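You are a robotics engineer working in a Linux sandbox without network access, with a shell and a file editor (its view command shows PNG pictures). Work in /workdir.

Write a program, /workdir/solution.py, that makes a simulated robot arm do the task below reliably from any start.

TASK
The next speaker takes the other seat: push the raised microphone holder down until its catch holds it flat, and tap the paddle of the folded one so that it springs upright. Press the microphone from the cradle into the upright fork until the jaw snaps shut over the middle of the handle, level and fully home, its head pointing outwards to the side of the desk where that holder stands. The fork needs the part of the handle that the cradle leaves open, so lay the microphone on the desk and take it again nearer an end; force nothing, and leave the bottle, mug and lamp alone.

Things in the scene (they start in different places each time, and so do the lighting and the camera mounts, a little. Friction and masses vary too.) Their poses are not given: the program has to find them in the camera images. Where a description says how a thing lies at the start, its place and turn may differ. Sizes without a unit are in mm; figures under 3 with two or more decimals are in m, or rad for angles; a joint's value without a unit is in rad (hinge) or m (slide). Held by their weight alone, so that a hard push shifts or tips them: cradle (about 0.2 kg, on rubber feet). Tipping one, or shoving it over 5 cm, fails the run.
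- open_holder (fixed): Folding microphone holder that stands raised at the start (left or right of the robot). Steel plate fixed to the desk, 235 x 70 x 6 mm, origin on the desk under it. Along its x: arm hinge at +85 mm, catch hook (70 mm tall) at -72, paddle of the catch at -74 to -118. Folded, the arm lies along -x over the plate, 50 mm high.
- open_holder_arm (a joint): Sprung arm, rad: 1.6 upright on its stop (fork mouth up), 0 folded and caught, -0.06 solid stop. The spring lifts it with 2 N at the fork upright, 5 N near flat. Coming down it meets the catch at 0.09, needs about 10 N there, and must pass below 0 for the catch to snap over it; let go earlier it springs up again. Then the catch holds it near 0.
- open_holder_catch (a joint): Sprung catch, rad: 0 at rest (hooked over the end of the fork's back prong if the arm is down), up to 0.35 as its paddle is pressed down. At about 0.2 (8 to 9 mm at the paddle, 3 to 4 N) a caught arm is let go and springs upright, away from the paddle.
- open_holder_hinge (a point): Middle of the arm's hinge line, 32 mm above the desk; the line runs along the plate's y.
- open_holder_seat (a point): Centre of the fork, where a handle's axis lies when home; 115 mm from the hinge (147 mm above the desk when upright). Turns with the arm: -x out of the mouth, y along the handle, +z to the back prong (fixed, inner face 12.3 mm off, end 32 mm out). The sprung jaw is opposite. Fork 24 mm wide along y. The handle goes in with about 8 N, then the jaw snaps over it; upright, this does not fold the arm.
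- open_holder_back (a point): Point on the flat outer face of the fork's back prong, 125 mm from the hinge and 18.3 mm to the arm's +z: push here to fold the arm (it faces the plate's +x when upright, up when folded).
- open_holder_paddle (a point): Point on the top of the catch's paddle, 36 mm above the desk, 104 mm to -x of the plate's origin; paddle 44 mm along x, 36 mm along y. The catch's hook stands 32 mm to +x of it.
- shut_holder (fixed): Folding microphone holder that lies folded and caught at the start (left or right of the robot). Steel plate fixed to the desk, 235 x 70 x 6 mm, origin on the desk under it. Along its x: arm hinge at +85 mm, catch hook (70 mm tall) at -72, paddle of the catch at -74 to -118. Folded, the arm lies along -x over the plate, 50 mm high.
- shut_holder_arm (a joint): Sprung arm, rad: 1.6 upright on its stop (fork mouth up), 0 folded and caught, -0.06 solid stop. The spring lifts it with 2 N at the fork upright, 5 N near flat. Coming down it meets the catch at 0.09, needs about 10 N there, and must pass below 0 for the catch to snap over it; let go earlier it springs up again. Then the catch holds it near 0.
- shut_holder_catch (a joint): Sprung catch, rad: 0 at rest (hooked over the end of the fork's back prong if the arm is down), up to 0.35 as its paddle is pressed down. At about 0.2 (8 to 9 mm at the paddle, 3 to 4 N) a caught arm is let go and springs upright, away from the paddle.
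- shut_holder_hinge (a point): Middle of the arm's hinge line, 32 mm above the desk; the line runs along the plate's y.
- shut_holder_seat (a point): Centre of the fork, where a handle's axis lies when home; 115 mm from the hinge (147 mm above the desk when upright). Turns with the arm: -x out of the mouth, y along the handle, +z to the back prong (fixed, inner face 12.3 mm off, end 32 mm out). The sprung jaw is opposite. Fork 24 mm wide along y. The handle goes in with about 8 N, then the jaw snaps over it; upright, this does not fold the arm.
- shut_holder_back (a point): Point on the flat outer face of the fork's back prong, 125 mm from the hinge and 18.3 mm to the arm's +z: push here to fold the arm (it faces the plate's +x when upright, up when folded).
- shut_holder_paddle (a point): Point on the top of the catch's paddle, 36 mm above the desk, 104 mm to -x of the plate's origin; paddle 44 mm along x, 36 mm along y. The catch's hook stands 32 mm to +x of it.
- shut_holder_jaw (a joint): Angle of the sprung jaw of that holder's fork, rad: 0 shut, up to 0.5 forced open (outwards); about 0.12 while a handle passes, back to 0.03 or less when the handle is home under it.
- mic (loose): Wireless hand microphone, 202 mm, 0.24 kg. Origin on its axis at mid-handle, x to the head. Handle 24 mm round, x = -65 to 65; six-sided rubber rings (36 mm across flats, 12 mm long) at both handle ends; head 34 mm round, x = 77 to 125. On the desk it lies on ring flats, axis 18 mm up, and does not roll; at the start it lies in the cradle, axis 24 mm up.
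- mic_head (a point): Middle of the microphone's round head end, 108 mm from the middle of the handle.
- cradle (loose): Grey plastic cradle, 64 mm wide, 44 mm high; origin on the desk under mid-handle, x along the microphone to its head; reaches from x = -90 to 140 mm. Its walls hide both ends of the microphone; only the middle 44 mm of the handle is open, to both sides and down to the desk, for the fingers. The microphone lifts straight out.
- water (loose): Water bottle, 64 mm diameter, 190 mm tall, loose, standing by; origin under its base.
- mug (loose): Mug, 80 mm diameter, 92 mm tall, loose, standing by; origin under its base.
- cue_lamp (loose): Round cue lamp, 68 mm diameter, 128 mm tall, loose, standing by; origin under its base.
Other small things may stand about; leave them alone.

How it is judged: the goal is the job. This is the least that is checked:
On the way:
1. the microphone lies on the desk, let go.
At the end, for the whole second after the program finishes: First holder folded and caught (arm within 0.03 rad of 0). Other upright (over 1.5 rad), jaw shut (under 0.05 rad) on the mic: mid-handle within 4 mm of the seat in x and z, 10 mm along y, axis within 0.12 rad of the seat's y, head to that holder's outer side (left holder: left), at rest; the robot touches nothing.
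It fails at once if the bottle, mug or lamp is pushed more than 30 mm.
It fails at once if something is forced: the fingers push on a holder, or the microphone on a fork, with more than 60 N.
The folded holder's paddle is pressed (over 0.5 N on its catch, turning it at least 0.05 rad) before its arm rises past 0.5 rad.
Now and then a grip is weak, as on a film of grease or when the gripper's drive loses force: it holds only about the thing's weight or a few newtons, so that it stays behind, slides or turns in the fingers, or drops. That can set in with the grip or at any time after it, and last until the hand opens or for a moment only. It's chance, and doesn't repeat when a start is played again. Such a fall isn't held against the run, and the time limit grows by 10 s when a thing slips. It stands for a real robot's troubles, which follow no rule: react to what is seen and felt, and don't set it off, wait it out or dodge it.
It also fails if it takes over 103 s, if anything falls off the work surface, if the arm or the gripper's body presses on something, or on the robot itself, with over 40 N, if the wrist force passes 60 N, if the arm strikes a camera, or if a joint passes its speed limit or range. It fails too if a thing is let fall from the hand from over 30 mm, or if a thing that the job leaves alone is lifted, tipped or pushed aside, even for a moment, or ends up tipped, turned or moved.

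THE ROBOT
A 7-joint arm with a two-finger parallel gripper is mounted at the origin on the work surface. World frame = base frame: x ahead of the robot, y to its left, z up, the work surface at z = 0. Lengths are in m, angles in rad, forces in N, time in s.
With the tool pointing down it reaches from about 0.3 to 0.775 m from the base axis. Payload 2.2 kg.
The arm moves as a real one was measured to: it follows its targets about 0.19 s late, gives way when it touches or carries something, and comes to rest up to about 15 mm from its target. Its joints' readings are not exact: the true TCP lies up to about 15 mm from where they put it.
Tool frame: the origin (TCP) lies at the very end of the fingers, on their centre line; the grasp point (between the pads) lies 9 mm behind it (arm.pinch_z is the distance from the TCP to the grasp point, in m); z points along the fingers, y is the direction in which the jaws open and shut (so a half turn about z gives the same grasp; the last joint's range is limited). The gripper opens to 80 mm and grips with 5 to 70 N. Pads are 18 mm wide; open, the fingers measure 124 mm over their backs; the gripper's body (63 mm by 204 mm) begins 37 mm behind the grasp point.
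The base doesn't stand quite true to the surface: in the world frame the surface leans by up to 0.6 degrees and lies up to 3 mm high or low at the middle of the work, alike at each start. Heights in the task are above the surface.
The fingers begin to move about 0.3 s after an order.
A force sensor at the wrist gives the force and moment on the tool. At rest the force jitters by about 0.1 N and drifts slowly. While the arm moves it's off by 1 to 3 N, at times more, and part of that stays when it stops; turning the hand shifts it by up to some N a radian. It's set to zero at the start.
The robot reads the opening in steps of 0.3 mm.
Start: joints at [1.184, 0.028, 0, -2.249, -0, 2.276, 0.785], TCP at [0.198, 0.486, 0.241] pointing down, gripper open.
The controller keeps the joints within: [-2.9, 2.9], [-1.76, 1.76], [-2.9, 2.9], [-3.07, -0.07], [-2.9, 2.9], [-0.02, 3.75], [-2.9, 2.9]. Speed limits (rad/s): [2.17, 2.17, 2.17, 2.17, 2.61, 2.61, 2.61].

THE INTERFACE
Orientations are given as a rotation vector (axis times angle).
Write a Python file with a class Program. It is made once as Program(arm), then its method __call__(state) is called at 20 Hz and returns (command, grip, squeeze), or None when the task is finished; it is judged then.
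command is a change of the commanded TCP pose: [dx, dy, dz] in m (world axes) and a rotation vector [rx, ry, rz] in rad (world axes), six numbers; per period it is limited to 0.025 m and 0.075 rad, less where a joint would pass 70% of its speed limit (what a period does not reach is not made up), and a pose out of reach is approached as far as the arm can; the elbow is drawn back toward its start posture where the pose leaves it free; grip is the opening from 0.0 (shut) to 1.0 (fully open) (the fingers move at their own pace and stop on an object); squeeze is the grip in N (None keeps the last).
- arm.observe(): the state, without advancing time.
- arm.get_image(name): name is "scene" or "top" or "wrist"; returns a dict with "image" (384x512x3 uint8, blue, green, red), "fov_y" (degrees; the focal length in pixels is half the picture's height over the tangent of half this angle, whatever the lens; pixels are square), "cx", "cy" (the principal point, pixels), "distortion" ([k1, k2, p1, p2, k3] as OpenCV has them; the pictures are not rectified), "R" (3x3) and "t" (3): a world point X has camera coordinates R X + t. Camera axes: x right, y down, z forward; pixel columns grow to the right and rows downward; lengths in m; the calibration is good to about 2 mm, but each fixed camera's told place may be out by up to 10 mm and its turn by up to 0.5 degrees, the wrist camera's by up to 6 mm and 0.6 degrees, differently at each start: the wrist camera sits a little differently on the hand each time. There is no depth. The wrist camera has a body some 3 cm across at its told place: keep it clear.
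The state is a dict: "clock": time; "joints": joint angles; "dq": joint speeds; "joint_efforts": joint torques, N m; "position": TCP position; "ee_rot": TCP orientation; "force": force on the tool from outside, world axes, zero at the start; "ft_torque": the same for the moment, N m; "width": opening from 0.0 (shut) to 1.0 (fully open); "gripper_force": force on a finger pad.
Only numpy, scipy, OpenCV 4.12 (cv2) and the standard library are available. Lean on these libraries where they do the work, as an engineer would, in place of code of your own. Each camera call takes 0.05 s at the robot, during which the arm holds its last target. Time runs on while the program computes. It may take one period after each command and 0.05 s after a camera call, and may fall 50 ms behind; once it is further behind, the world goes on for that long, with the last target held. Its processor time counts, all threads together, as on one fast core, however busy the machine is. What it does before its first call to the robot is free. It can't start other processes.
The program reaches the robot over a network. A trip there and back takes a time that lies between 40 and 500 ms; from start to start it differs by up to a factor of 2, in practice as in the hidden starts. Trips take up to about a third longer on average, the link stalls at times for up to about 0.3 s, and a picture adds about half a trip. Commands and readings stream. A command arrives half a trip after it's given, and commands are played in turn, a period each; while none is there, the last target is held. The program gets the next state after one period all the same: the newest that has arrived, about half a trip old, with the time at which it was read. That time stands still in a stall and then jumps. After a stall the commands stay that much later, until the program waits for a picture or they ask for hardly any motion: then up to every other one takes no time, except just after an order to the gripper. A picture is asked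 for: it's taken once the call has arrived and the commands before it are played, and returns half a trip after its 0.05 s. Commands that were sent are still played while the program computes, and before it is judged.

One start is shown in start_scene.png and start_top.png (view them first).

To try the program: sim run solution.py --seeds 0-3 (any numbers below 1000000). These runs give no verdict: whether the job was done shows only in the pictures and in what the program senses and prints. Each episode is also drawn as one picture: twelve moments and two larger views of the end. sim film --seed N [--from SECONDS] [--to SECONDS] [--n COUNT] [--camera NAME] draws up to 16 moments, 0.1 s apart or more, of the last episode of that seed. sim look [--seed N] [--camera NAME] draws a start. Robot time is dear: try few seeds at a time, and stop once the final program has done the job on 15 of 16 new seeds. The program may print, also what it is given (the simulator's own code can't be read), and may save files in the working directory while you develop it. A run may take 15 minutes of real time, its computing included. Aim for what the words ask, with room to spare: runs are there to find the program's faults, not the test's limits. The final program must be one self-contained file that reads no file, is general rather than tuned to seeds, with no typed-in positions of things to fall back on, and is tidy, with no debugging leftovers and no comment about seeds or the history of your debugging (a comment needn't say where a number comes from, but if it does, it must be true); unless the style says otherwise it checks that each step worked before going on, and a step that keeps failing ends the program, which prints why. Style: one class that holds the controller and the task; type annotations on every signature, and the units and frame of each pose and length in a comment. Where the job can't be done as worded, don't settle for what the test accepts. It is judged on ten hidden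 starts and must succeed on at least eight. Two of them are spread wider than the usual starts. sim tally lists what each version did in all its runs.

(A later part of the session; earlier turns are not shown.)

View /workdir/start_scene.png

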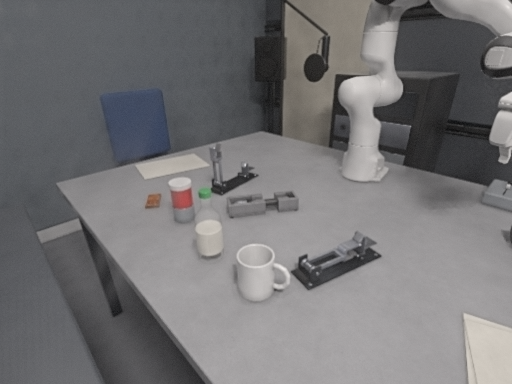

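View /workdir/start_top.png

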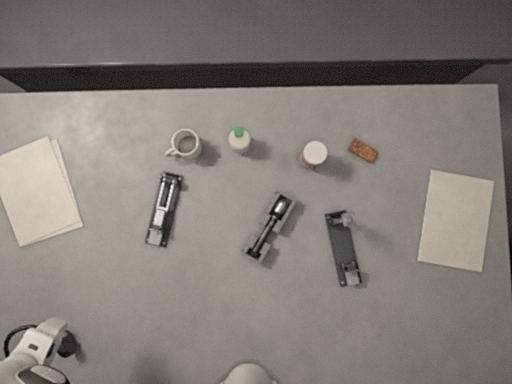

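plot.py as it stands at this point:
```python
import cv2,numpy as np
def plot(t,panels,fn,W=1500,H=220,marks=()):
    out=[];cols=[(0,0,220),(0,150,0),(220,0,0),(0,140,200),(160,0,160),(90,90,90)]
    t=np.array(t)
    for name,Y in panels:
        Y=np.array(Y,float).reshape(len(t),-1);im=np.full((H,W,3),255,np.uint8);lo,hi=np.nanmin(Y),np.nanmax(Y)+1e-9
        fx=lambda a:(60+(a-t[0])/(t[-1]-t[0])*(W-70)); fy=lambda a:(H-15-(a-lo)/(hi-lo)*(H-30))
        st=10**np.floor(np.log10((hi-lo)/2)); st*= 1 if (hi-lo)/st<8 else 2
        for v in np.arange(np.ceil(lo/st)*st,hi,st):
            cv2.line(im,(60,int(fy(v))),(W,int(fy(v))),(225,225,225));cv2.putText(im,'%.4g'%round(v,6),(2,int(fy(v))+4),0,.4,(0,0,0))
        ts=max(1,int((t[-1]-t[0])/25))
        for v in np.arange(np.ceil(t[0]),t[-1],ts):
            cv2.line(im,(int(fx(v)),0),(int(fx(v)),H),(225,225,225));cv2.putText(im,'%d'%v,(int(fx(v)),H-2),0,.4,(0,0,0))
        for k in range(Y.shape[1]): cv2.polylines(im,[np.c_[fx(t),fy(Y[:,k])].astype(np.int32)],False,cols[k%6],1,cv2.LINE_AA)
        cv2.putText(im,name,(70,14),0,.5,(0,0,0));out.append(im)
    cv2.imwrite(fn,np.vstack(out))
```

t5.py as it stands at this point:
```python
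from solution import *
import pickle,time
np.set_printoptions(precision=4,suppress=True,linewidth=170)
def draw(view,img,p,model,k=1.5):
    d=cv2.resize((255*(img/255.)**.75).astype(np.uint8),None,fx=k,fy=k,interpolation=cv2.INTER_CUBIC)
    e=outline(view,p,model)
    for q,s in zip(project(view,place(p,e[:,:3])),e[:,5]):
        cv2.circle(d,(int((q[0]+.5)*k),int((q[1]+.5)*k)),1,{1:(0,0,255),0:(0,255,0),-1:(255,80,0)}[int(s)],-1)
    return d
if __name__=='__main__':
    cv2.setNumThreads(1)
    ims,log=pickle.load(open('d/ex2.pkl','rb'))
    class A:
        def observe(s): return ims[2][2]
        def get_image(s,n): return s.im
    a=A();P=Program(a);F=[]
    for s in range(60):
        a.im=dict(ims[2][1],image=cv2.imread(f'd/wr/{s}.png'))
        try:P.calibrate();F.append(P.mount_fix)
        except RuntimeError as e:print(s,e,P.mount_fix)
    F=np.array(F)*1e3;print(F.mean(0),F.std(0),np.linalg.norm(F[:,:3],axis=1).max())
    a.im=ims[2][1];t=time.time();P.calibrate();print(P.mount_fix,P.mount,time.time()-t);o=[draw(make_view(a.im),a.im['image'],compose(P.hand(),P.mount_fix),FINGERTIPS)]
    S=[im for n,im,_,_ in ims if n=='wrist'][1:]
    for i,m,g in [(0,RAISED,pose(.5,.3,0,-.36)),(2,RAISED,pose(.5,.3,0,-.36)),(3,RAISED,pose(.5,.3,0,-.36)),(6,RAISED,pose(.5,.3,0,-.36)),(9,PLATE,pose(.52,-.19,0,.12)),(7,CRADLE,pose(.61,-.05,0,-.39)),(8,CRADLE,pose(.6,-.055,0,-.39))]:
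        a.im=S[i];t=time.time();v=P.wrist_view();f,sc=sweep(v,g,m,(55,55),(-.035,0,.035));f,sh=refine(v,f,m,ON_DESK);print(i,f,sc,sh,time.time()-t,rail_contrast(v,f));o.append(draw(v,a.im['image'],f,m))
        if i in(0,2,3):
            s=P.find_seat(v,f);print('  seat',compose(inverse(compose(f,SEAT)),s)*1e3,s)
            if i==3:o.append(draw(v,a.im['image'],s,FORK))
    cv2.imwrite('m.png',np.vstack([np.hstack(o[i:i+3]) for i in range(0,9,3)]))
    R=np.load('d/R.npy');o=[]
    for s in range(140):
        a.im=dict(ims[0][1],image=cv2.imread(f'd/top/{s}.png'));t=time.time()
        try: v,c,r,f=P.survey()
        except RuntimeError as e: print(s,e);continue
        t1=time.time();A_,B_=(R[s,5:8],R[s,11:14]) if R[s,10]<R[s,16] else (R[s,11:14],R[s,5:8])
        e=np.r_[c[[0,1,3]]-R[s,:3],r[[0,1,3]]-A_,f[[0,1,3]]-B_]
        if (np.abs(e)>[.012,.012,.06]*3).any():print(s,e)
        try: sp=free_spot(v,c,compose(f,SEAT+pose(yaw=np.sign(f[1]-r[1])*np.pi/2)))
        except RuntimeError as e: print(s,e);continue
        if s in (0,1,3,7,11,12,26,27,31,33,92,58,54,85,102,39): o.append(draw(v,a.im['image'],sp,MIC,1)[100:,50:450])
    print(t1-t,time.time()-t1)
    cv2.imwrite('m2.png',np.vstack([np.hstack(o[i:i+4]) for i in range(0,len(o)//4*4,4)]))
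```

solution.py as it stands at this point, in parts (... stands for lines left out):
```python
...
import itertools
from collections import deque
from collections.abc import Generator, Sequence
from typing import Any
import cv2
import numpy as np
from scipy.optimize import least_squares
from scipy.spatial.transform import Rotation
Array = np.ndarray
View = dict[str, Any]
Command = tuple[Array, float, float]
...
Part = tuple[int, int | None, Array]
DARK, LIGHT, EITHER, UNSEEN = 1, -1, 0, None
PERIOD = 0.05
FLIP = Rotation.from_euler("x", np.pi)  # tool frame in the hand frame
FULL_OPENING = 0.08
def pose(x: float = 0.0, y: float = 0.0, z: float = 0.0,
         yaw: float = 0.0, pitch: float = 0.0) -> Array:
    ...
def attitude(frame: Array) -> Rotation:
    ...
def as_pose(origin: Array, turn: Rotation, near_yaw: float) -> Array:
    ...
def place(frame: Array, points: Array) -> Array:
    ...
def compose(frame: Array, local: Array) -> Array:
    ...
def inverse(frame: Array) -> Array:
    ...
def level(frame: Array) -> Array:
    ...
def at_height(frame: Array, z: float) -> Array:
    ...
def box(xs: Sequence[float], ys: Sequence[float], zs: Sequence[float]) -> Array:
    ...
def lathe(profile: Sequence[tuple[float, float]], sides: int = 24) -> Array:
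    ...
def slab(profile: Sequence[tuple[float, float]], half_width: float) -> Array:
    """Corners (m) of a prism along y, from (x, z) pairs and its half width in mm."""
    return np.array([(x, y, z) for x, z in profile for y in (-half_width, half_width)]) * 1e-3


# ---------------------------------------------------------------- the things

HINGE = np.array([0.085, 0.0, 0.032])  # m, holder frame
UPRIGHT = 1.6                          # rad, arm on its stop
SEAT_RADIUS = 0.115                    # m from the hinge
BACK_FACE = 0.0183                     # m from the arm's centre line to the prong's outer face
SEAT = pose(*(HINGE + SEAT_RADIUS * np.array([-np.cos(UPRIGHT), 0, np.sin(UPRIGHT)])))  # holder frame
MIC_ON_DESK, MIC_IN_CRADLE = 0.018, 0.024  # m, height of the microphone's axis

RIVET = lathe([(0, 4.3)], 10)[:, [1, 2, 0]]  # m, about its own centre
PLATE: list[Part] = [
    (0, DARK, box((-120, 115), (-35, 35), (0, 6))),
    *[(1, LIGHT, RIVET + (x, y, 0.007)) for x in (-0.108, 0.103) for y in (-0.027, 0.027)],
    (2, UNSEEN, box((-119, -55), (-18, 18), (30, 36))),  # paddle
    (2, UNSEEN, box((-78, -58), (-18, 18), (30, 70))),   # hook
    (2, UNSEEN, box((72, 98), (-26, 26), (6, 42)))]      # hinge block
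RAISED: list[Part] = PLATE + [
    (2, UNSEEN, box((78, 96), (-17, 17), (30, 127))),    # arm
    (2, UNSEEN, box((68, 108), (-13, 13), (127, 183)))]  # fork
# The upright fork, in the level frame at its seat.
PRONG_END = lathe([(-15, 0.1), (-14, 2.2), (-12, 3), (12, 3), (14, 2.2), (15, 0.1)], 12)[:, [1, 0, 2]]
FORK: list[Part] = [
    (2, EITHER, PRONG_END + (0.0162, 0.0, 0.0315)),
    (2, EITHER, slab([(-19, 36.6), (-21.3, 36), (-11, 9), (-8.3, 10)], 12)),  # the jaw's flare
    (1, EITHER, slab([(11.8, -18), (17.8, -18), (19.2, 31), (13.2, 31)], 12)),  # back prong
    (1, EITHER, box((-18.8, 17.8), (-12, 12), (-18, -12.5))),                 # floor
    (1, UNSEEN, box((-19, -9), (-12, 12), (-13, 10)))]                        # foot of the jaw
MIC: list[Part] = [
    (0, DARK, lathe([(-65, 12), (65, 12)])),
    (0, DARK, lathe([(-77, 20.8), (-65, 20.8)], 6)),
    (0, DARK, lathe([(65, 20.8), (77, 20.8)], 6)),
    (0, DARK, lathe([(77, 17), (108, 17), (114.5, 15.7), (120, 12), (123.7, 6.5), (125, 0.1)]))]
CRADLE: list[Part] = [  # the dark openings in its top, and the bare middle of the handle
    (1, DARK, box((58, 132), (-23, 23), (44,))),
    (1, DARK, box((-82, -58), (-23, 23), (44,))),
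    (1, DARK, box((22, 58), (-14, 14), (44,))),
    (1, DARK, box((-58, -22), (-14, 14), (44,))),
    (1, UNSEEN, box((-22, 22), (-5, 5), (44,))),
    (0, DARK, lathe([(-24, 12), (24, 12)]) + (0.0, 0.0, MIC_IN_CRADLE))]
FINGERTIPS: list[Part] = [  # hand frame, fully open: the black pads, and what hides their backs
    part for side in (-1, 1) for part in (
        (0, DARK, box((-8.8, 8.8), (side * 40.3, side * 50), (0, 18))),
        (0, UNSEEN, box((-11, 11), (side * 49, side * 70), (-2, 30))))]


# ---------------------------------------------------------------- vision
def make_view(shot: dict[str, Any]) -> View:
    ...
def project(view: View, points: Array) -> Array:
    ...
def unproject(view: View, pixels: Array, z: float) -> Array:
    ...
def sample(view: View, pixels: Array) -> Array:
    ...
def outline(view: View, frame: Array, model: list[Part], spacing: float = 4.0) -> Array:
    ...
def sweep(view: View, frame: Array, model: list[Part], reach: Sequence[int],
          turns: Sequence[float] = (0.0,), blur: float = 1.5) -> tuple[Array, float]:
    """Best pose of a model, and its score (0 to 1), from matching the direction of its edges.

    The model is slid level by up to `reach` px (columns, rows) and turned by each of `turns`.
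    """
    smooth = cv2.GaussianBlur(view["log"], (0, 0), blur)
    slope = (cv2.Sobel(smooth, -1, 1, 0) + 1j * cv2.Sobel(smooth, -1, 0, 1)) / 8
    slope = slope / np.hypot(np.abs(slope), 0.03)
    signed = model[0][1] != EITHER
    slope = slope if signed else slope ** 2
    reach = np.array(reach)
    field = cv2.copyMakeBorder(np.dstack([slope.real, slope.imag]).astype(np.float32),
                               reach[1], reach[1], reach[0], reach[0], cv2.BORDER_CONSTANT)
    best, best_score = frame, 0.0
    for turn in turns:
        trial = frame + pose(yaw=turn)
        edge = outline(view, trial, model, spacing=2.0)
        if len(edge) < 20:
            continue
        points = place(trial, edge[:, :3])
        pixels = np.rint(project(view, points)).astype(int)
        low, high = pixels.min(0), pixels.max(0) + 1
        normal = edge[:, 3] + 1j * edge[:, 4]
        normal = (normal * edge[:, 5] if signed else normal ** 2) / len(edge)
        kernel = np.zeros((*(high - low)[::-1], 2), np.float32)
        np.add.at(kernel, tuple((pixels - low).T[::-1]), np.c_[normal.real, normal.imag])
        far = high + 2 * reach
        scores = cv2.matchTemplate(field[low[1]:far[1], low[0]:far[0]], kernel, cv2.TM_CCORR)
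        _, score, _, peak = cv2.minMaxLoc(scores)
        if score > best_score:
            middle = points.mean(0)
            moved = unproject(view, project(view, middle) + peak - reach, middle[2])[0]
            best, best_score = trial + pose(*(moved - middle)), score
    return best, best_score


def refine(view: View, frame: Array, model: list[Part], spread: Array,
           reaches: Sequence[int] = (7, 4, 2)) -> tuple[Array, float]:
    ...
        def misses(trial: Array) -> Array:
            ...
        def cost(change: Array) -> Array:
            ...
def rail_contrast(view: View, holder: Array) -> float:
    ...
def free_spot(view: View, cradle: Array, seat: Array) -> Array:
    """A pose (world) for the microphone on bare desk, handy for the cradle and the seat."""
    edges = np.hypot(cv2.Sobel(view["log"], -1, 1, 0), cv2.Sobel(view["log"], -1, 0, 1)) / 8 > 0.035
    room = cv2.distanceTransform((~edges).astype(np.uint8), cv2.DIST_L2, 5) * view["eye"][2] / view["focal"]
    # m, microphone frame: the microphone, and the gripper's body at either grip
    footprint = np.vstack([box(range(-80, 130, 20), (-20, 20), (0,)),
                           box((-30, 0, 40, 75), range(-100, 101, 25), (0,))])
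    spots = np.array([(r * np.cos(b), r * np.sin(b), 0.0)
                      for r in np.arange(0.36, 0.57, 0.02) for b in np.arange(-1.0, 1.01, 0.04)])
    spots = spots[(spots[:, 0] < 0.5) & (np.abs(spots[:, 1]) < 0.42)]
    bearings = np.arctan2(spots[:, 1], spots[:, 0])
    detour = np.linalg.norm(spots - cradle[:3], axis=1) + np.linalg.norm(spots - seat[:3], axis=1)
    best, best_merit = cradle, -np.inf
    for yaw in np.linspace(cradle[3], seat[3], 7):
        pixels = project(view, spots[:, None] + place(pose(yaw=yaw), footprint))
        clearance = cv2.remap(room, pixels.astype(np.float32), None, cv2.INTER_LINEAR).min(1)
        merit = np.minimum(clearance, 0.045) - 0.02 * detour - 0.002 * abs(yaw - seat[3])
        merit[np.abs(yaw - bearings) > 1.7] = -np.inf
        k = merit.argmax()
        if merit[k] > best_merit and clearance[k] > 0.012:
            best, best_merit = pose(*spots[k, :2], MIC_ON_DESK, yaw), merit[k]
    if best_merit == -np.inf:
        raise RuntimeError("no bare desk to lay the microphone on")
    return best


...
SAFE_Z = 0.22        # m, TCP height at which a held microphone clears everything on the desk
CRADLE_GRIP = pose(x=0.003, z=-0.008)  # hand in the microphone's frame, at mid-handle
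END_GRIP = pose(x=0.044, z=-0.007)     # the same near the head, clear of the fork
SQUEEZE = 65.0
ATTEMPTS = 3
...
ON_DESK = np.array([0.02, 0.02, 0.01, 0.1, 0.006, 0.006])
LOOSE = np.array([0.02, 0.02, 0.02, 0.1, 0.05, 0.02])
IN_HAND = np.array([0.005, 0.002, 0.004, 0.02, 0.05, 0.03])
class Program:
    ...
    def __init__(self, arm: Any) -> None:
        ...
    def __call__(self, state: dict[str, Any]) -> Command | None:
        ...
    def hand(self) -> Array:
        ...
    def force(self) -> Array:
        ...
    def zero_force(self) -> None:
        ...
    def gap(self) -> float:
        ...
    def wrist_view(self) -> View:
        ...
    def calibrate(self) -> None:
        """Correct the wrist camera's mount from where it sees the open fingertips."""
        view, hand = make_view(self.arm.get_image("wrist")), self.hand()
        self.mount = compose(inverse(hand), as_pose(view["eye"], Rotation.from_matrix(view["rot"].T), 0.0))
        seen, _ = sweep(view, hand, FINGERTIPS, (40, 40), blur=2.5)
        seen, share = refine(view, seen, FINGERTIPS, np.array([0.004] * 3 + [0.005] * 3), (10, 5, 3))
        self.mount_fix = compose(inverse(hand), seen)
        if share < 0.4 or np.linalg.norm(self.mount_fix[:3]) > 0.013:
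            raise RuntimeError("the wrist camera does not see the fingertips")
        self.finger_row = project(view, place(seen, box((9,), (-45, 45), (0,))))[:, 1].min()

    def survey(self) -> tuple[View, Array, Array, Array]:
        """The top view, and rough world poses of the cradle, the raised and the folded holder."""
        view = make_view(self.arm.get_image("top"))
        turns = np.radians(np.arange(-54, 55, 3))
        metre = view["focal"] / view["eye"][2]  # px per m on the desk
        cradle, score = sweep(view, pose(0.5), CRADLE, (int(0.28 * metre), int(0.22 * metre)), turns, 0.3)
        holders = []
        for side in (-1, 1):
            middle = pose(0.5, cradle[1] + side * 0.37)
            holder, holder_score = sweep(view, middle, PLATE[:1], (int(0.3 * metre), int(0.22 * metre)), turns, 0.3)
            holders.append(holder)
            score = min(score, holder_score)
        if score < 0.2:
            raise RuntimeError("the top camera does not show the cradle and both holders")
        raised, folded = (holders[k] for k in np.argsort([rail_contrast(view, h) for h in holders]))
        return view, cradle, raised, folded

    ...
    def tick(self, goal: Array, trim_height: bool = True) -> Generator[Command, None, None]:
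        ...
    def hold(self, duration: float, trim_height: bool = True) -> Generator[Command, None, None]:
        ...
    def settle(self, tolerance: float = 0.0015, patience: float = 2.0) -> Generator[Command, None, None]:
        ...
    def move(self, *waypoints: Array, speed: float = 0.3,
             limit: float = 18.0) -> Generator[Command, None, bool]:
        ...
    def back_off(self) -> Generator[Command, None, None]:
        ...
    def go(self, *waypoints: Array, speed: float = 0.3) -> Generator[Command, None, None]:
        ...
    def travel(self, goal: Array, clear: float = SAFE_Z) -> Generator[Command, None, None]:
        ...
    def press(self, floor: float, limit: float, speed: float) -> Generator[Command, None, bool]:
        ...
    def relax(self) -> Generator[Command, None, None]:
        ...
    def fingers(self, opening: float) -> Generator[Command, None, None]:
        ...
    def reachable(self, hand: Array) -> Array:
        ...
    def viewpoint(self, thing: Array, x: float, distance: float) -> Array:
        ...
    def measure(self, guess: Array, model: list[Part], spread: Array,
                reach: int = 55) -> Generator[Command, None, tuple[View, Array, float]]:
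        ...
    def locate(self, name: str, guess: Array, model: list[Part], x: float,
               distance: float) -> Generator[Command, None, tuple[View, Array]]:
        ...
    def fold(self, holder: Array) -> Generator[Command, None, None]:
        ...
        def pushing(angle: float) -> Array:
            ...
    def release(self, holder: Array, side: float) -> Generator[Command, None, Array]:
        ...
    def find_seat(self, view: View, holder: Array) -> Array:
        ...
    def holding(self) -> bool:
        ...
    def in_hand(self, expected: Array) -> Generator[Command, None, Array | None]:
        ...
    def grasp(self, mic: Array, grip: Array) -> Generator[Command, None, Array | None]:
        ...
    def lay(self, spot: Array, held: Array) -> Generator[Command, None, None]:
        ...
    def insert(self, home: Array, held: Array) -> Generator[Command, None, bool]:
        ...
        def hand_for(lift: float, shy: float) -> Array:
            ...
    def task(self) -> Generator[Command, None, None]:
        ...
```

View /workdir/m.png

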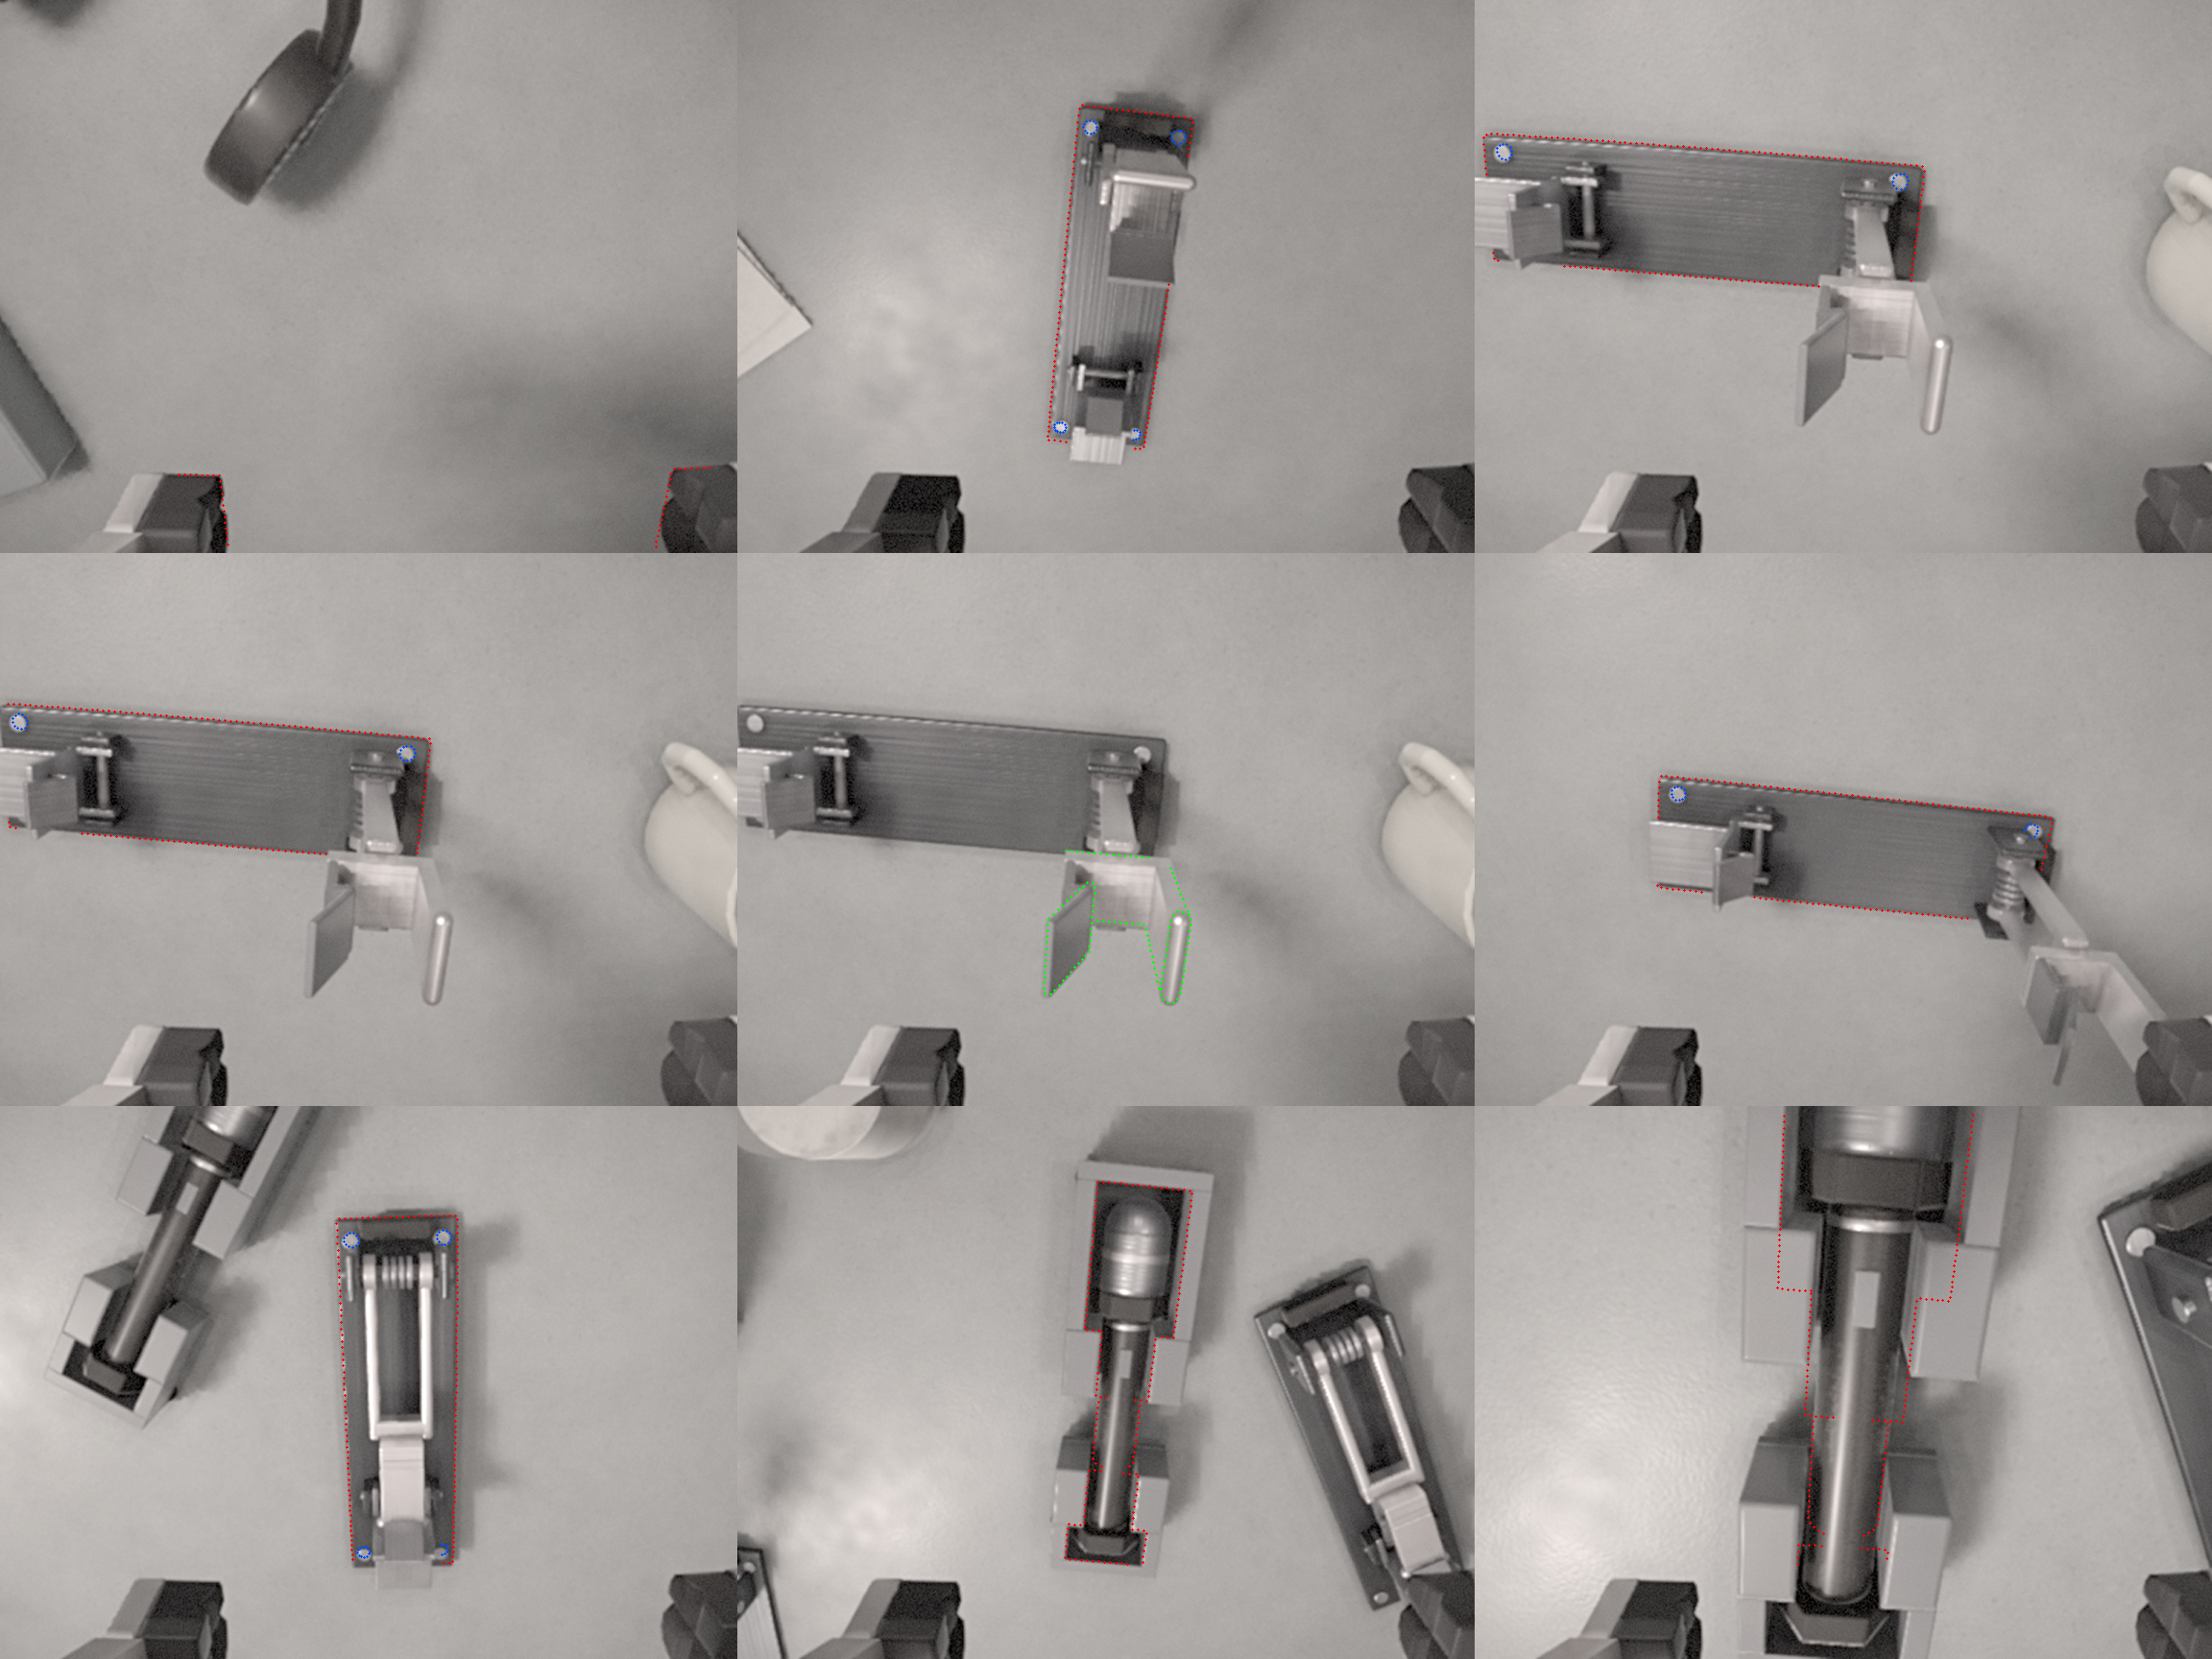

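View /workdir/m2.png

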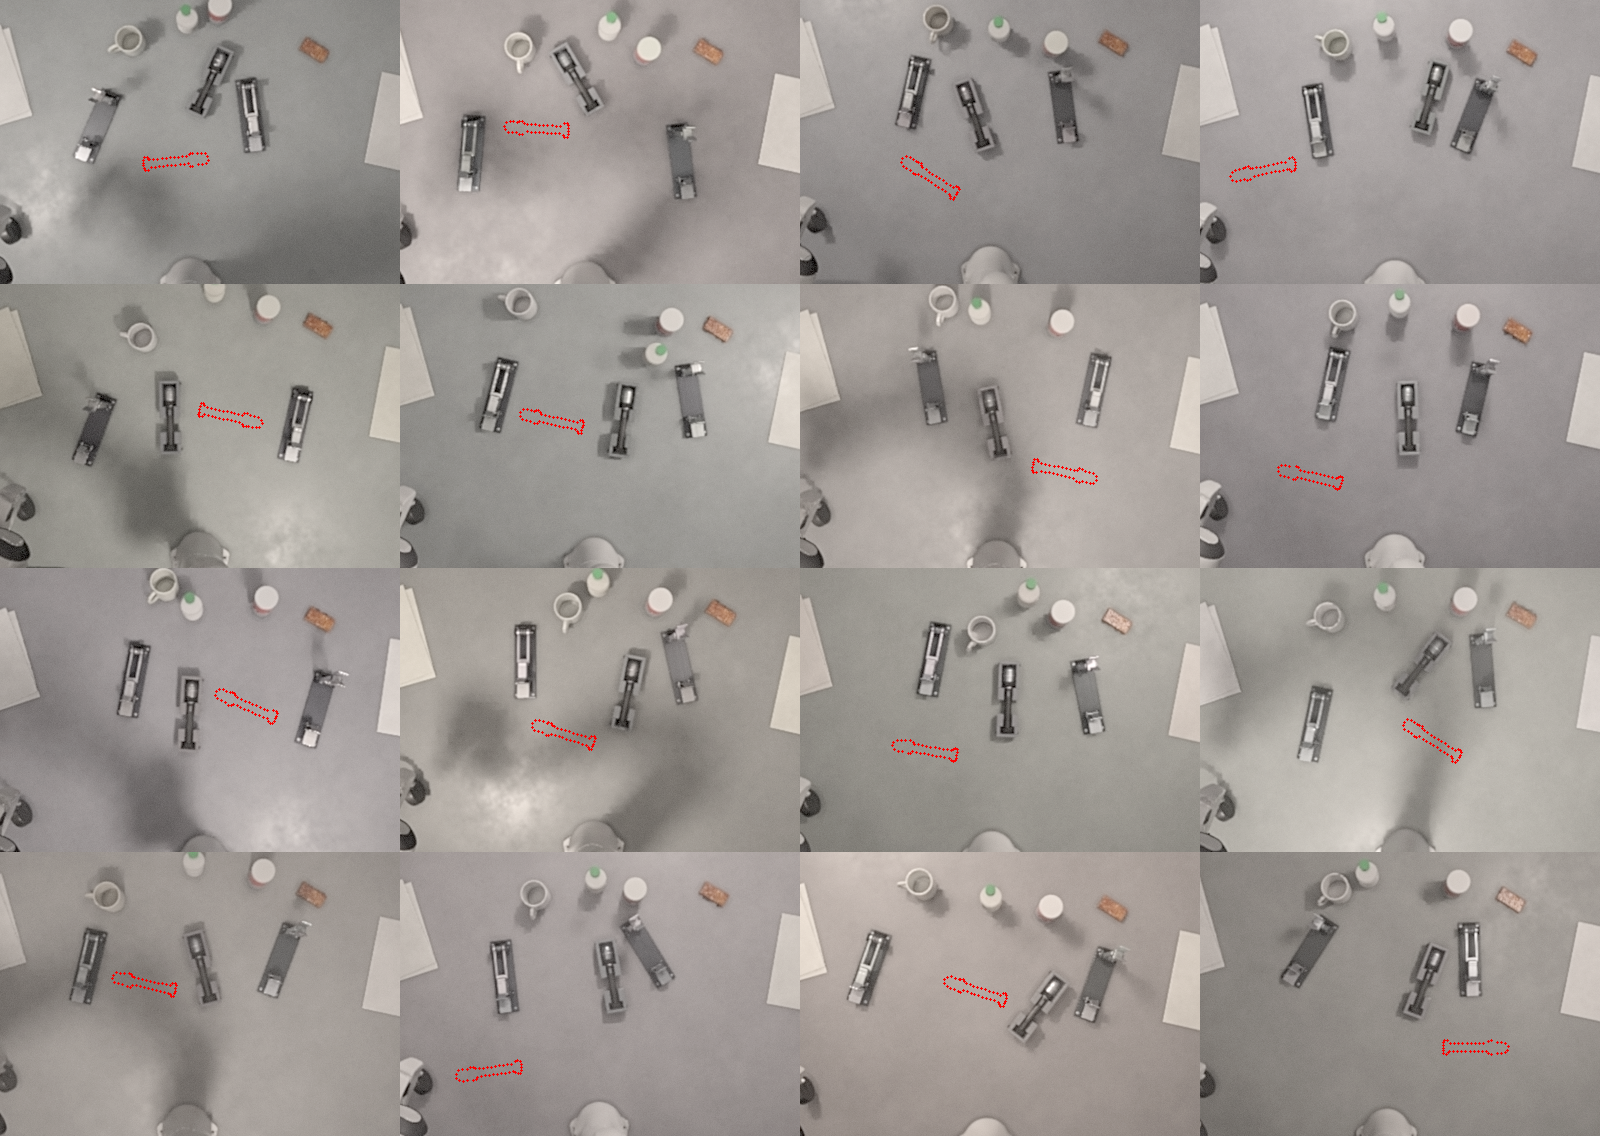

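```bash
cd /workdir; python3 - <<'E'
s=open('solution.py').read()
a=s.index('    field = cv2.copyMakeBorder');b=s.index('    best, best_score = frame, 0.0')
s=s[:a]+'''    fields = [np.pad(part, ((reach[1],) * 2, (reach[0],) * 2)).astype(np.float32)
              for part in (slope.real, slope.imag)]
'''+s[b:]
a=s.index('        kernel = np.zeros((*(high');b=s.index('        _, score, _, peak')
s=s[:a]+'''        kernel = np.zeros((high - low)[::-1], np.complex64)
        np.add.at(kernel, tuple((pixels - low).T[::-1]), normal)
        far = high + 2 * reach
        scores = sum(cv2.matchTemplate(field[low[1]:far[1], low[0]:far[0]], part.copy(), cv2.TM_CCORR)
                     for field, part in zip(fields, (kernel.real, kernel.imag)))
'''+s[b:]
s=s.replace("sweep(view, middle, PLATE[:1],","sweep(view, middle, PLATE_RIM,")
s=s.replace("RAISED: list[Part] =","PLATE_RIM: list[Part] = [(0, EITHER, PLATE[0][2])]  # from above, glare can make a plate light\nRAISED: list[Part] =")
open('solution.py','w').write(s)
E
cat > t6.py <<'E'
from t5 import *
import solution,cProfile,pstats
cv2.setNumThreads(1)
ims,log=pickle.load(open('d/ex2.pkl','rb'))
class A:
    def observe(s): return ims[2][2]
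    def get_image(s,n): return s.im
a=A();P=Program(a);a.im=ims[0][1]
cProfile.run('P.survey()','d/prof');pstats.Stats('d/prof').sort_stats('tottime').print_stats(6)
V=[make_view(dict(ims[2][1],image=cv2.imread(f'd/wr/{s}.png'))) for s in list(range(0,60,3))+[41]];h=P.hand()
for cx,cz,ch in [(0,0,0),(2,2,0),(3,3,0),(4,4,0),(2,2,1),(3,3,1),(1.5,3,1),(4,3,1),(2,5,1)]:
    M=[p for side in (-1,1) for p in ((0,DARK,np.array([(x,side*y,z) for x,z,y0 in [(8.8,cz,40),(8.8-cx,0,40+ch*.7),(-8.8+cx,0,40+ch*.7),(-8.8,cz,40+ch*.5),(-8.8,18,40),(8.8,18,40)] for y in (y0,50)]+[(8.8,side*50,cz)])*1e-3),(0,UNSEEN,box((-11,11),(side*49,side*70),(-2,30))))]
    r=[]
    for v in V:
        f,_=sweep(v,h,M,(40,40),blur=2.5);f,sh=refine(v,f,M,np.array([.004]*3+[.005]*3),(10,5,3));r.append(np.r_[compose(inverse(h),f)[:3]*1e3,sh])
    r=np.array(r);print(cx,cz,ch,r.mean(0),r.std(0),r[:,3].min())
E
python3 t6.py
```

```text
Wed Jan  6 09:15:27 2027    d/prof

         77636 function calls in 0.918 seconds

   Ordered by: internal time
   List reduced from 145 to 6 due to restriction <6>

   ncalls  tottime  percall  cumtime  percall filename:lineno(function)
      222    0.264    0.001    0.264    0.001 {matchTemplate}
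      111    0.082    0.001    0.440    0.004 /workdir/solution.py:182(outline)
      699    0.081    0.000    0.094    0.000 /workdir/solution.py:157(project)
        3    0.070    0.023    0.904    0.301 /workdir/solution.py:212(sweep)
      668    0.050    0.000    0.064    0.000 /workdir/solution.py:46(attitude)


0 0 0 [-1.5542 -0.0647  1.1657  0.6501] [2.9547 2.4916 2.5723 0.1264] 0.28
2 2 0 [-0.0904 -0.096   1.2294  0.751 ] [2.6975 2.4708 2.5478 0.0853] 0.5
3 3 0 [ 0.3234 -0.056   0.8196  0.8436] [2.5544 2.4235 2.6693 0.0912] 0.4897959183673469
4 4 0 [ 0.7297 -0.0184  0.4817  0.8049] [2.4792 2.3701 2.6868 0.0796] 0.5
2 2 1 [-0.9273 -0.0973  0.0328  0.7188] [2.8198 2.3371 2.7032 0.0726] 0.576271186440678
3 3 1 [-0.5482 -0.0927 -0.4211  0.827 ] [2.7067 2.369  2.8006 0.0597] 0.6724137931034483
1.5 3 1 [-0.8416 -0.1127  0.0061  0.7465] [2.8469 2.3807 2.7441 0.0659] 0.6166666666666667
4 3 1 [-0.4953  0.0374 -0.3374  0.7906] [2.8168 2.4817 2.55   0.0783] 0.5740740740740741
2 5 1 [-0.5159  0.0112 -0.1787  0.8413] [2.8249 2.4972 2.6007 0.0787] 0.625
```

```bash
cd /workdir; python3 - <<'E'
s=open('solution.py').read()
s=s.replace("(0, DARK, box((-8.8, 8.8), (side * 40.3, side * 50), (0, 18))),","(0, DARK, PAD + (0.0, side * 0.0453, 0.0)),")
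s=s.replace("FINGERTIPS: list","PAD = slab([(8.8, 3), (5.8, 0), (-5.8, 0), (-8.8, 3), (-8.8, 18), (8.8, 18)], 5)  # m, from its tip\nFINGERTIPS: list")
s=s.replace("share < 0.4 or","share < 0.3 or").replace("np.minimum(clearance, 0.045)","np.minimum(clearance, 0.06)")
open('solution.py','w').write(s)
E
cat > r.sh <<'E'
cat solution.py devtail.py > dev.py; sim run dev.py --seeds $1 > d/out.txt; cat d/out.txt
python3 - <<'P'
import re,os
t=open('d/out.txt').read()
for b in re.split(r'(?m)^(?=seed \d+: )',t):
    m=re.match(r'seed (\d+)',b);i=re.search(r'ID (\w+)',b)
    if m and i: os.replace(f'd/run_{i[1]}.pkl',f'd/s{m[1]}.pkl')
P
E
cat > show.py <<'E'
import sys,pickle,solution
from t5 import *
from plot import plot
L=pickle.load(open(f'd/s{sys.argv[1]}.pkl','rb'))
ev=L['ev']+[(f[5],f'   FIT {f[4]} {f[2]} share {f[3]:.2f}') for f in L['fits']]
for t,e in sorted(ev,key=lambda e:e[0]): print('%.1f'%t,e)
print('fix',L['fix'],L['mount'])
o=[]
for v,f0,f,sh,n,t in L['fits']:
    d=draw(v,L['shots'][v['idx']]['image'],f,getattr(solution,n),1);cv2.putText(d,f'{t:.1f} {n} {sh:.2f}',(5,15),0,.5,(0,255,255));o.append(d)
while len(o)%4:o.append(o[0]*0)
cv2.imwrite('m.png',np.vstack([np.hstack(o[i:i+4]) for i in range(0,len(o),4)]))
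lg=L['log']
if len(sys.argv)>2: lg=[l for l in lg if float(sys.argv[2])<l[0]['clock']<float(sys.argv[3])]
t=[l[0]['clock'] for l in lg];G,T,H,F=(np.array([l[k] for l in lg]) for k in (1,2,3,4));Gd=np.r_[np.repeat(G[:1],7,0),G[:-7]]
plot(t,[('z goal,hand',np.c_[G[:,2],H[:,2]]),('err mm',np.clip((H-Gd)[:,:3]*1e3,-15,15)),('err rot',np.clip((H-Gd)[:,3:],-.06,.06)),('trim mm',T[:,:3]*1e3),('F',F),('T',[l[0]['ft_torque'] for l in lg]),('gap',[[l[0]['width']*80,l[0]['gripper_force']] for l in lg])],'m2.png',H=200)
E
bash r.sh 0; python3 show.py 0
```

View /workdir/m.png

View /workdir/m2.png

```text
seed 0: ran (22.64 s, 0.31 s of it while the program computed)
  peaks (forces smoothed over 0.04 s; joint_speed as a share of its limit): {'wrist_N': 23.27, 'joint_speed': 0.39}
  printed:
    Stopped at 21.2 s: no grasp.
    ID 87506f
seed 0 drawn, picture: /workdir/pics/film_3_0.png
1 run
0.0 rails 0.355
0.0 rails 0.020
0.0    FIT FINGERTIPS [ 0.1994  0.4818  0.2435  1.1866 -0.0016  0.0027] share 0.90
2.7 measure (0.2s) -> [array([ 0.4846,  0.2973,  0.0069, -0.3818, -0.0002,  0.0002]), 0.7287234042553191]
2.7 locate (2.7s) -> [array([ 0.4846,  0.2973,  0.0069, -0.3818,  0.    ,  0.    ])]
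2.7    FIT RAISED [ 0.4846  0.2973  0.0069 -0.3818 -0.0002  0.0002] share 0.73
9.5 press (2.4s) -> True F=[-7.3865 -2.052  16.0593] z=0.0468 floor=0.0443
11.2 rails 0.455
11.2 fold (11.2s) -> None
13.0 measure (0.2s) -> [array([ 0.6034, -0.0566,  0.0023, -0.4163, -0.0001, -0.0002]), 0.8057142857142857]
13.0 locate (1.8s) -> [array([ 0.6034, -0.0566,  0.0023, -0.4163,  0.    ,  0.    ])]
13.0    FIT CRADLE [ 0.6034 -0.0566  0.0023 -0.4163 -0.0001 -0.0002] share 0.81
15.0 settle (1.0s) -> None err=[-3.5741 -0.3865  8.305   9.6331 -2.7396  6.9539]
17.2 settle (1.2s) -> None err=[ 1.389   0.1587 -5.3031 -9.1318  2.5331 -1.9342]
19.0 in_hand (0.1s) -> None
19.0    FIT MIC [ 0.604  -0.0554  0.0454 -0.4102  0.0832  0.0213] share 0.54
20.2 press (1.2s) -> False F=[0.7341 0.7082 0.7991] z=0.0213 floor=0.0213
21.2 grasp (8.2s) -> None
fix [-0.004  -0.0022  0.0015  0.0039  0.0001  0.0028] [ 0.0701  0.0119  0.0915 -1.5715 -0.0013  2.8062]
```

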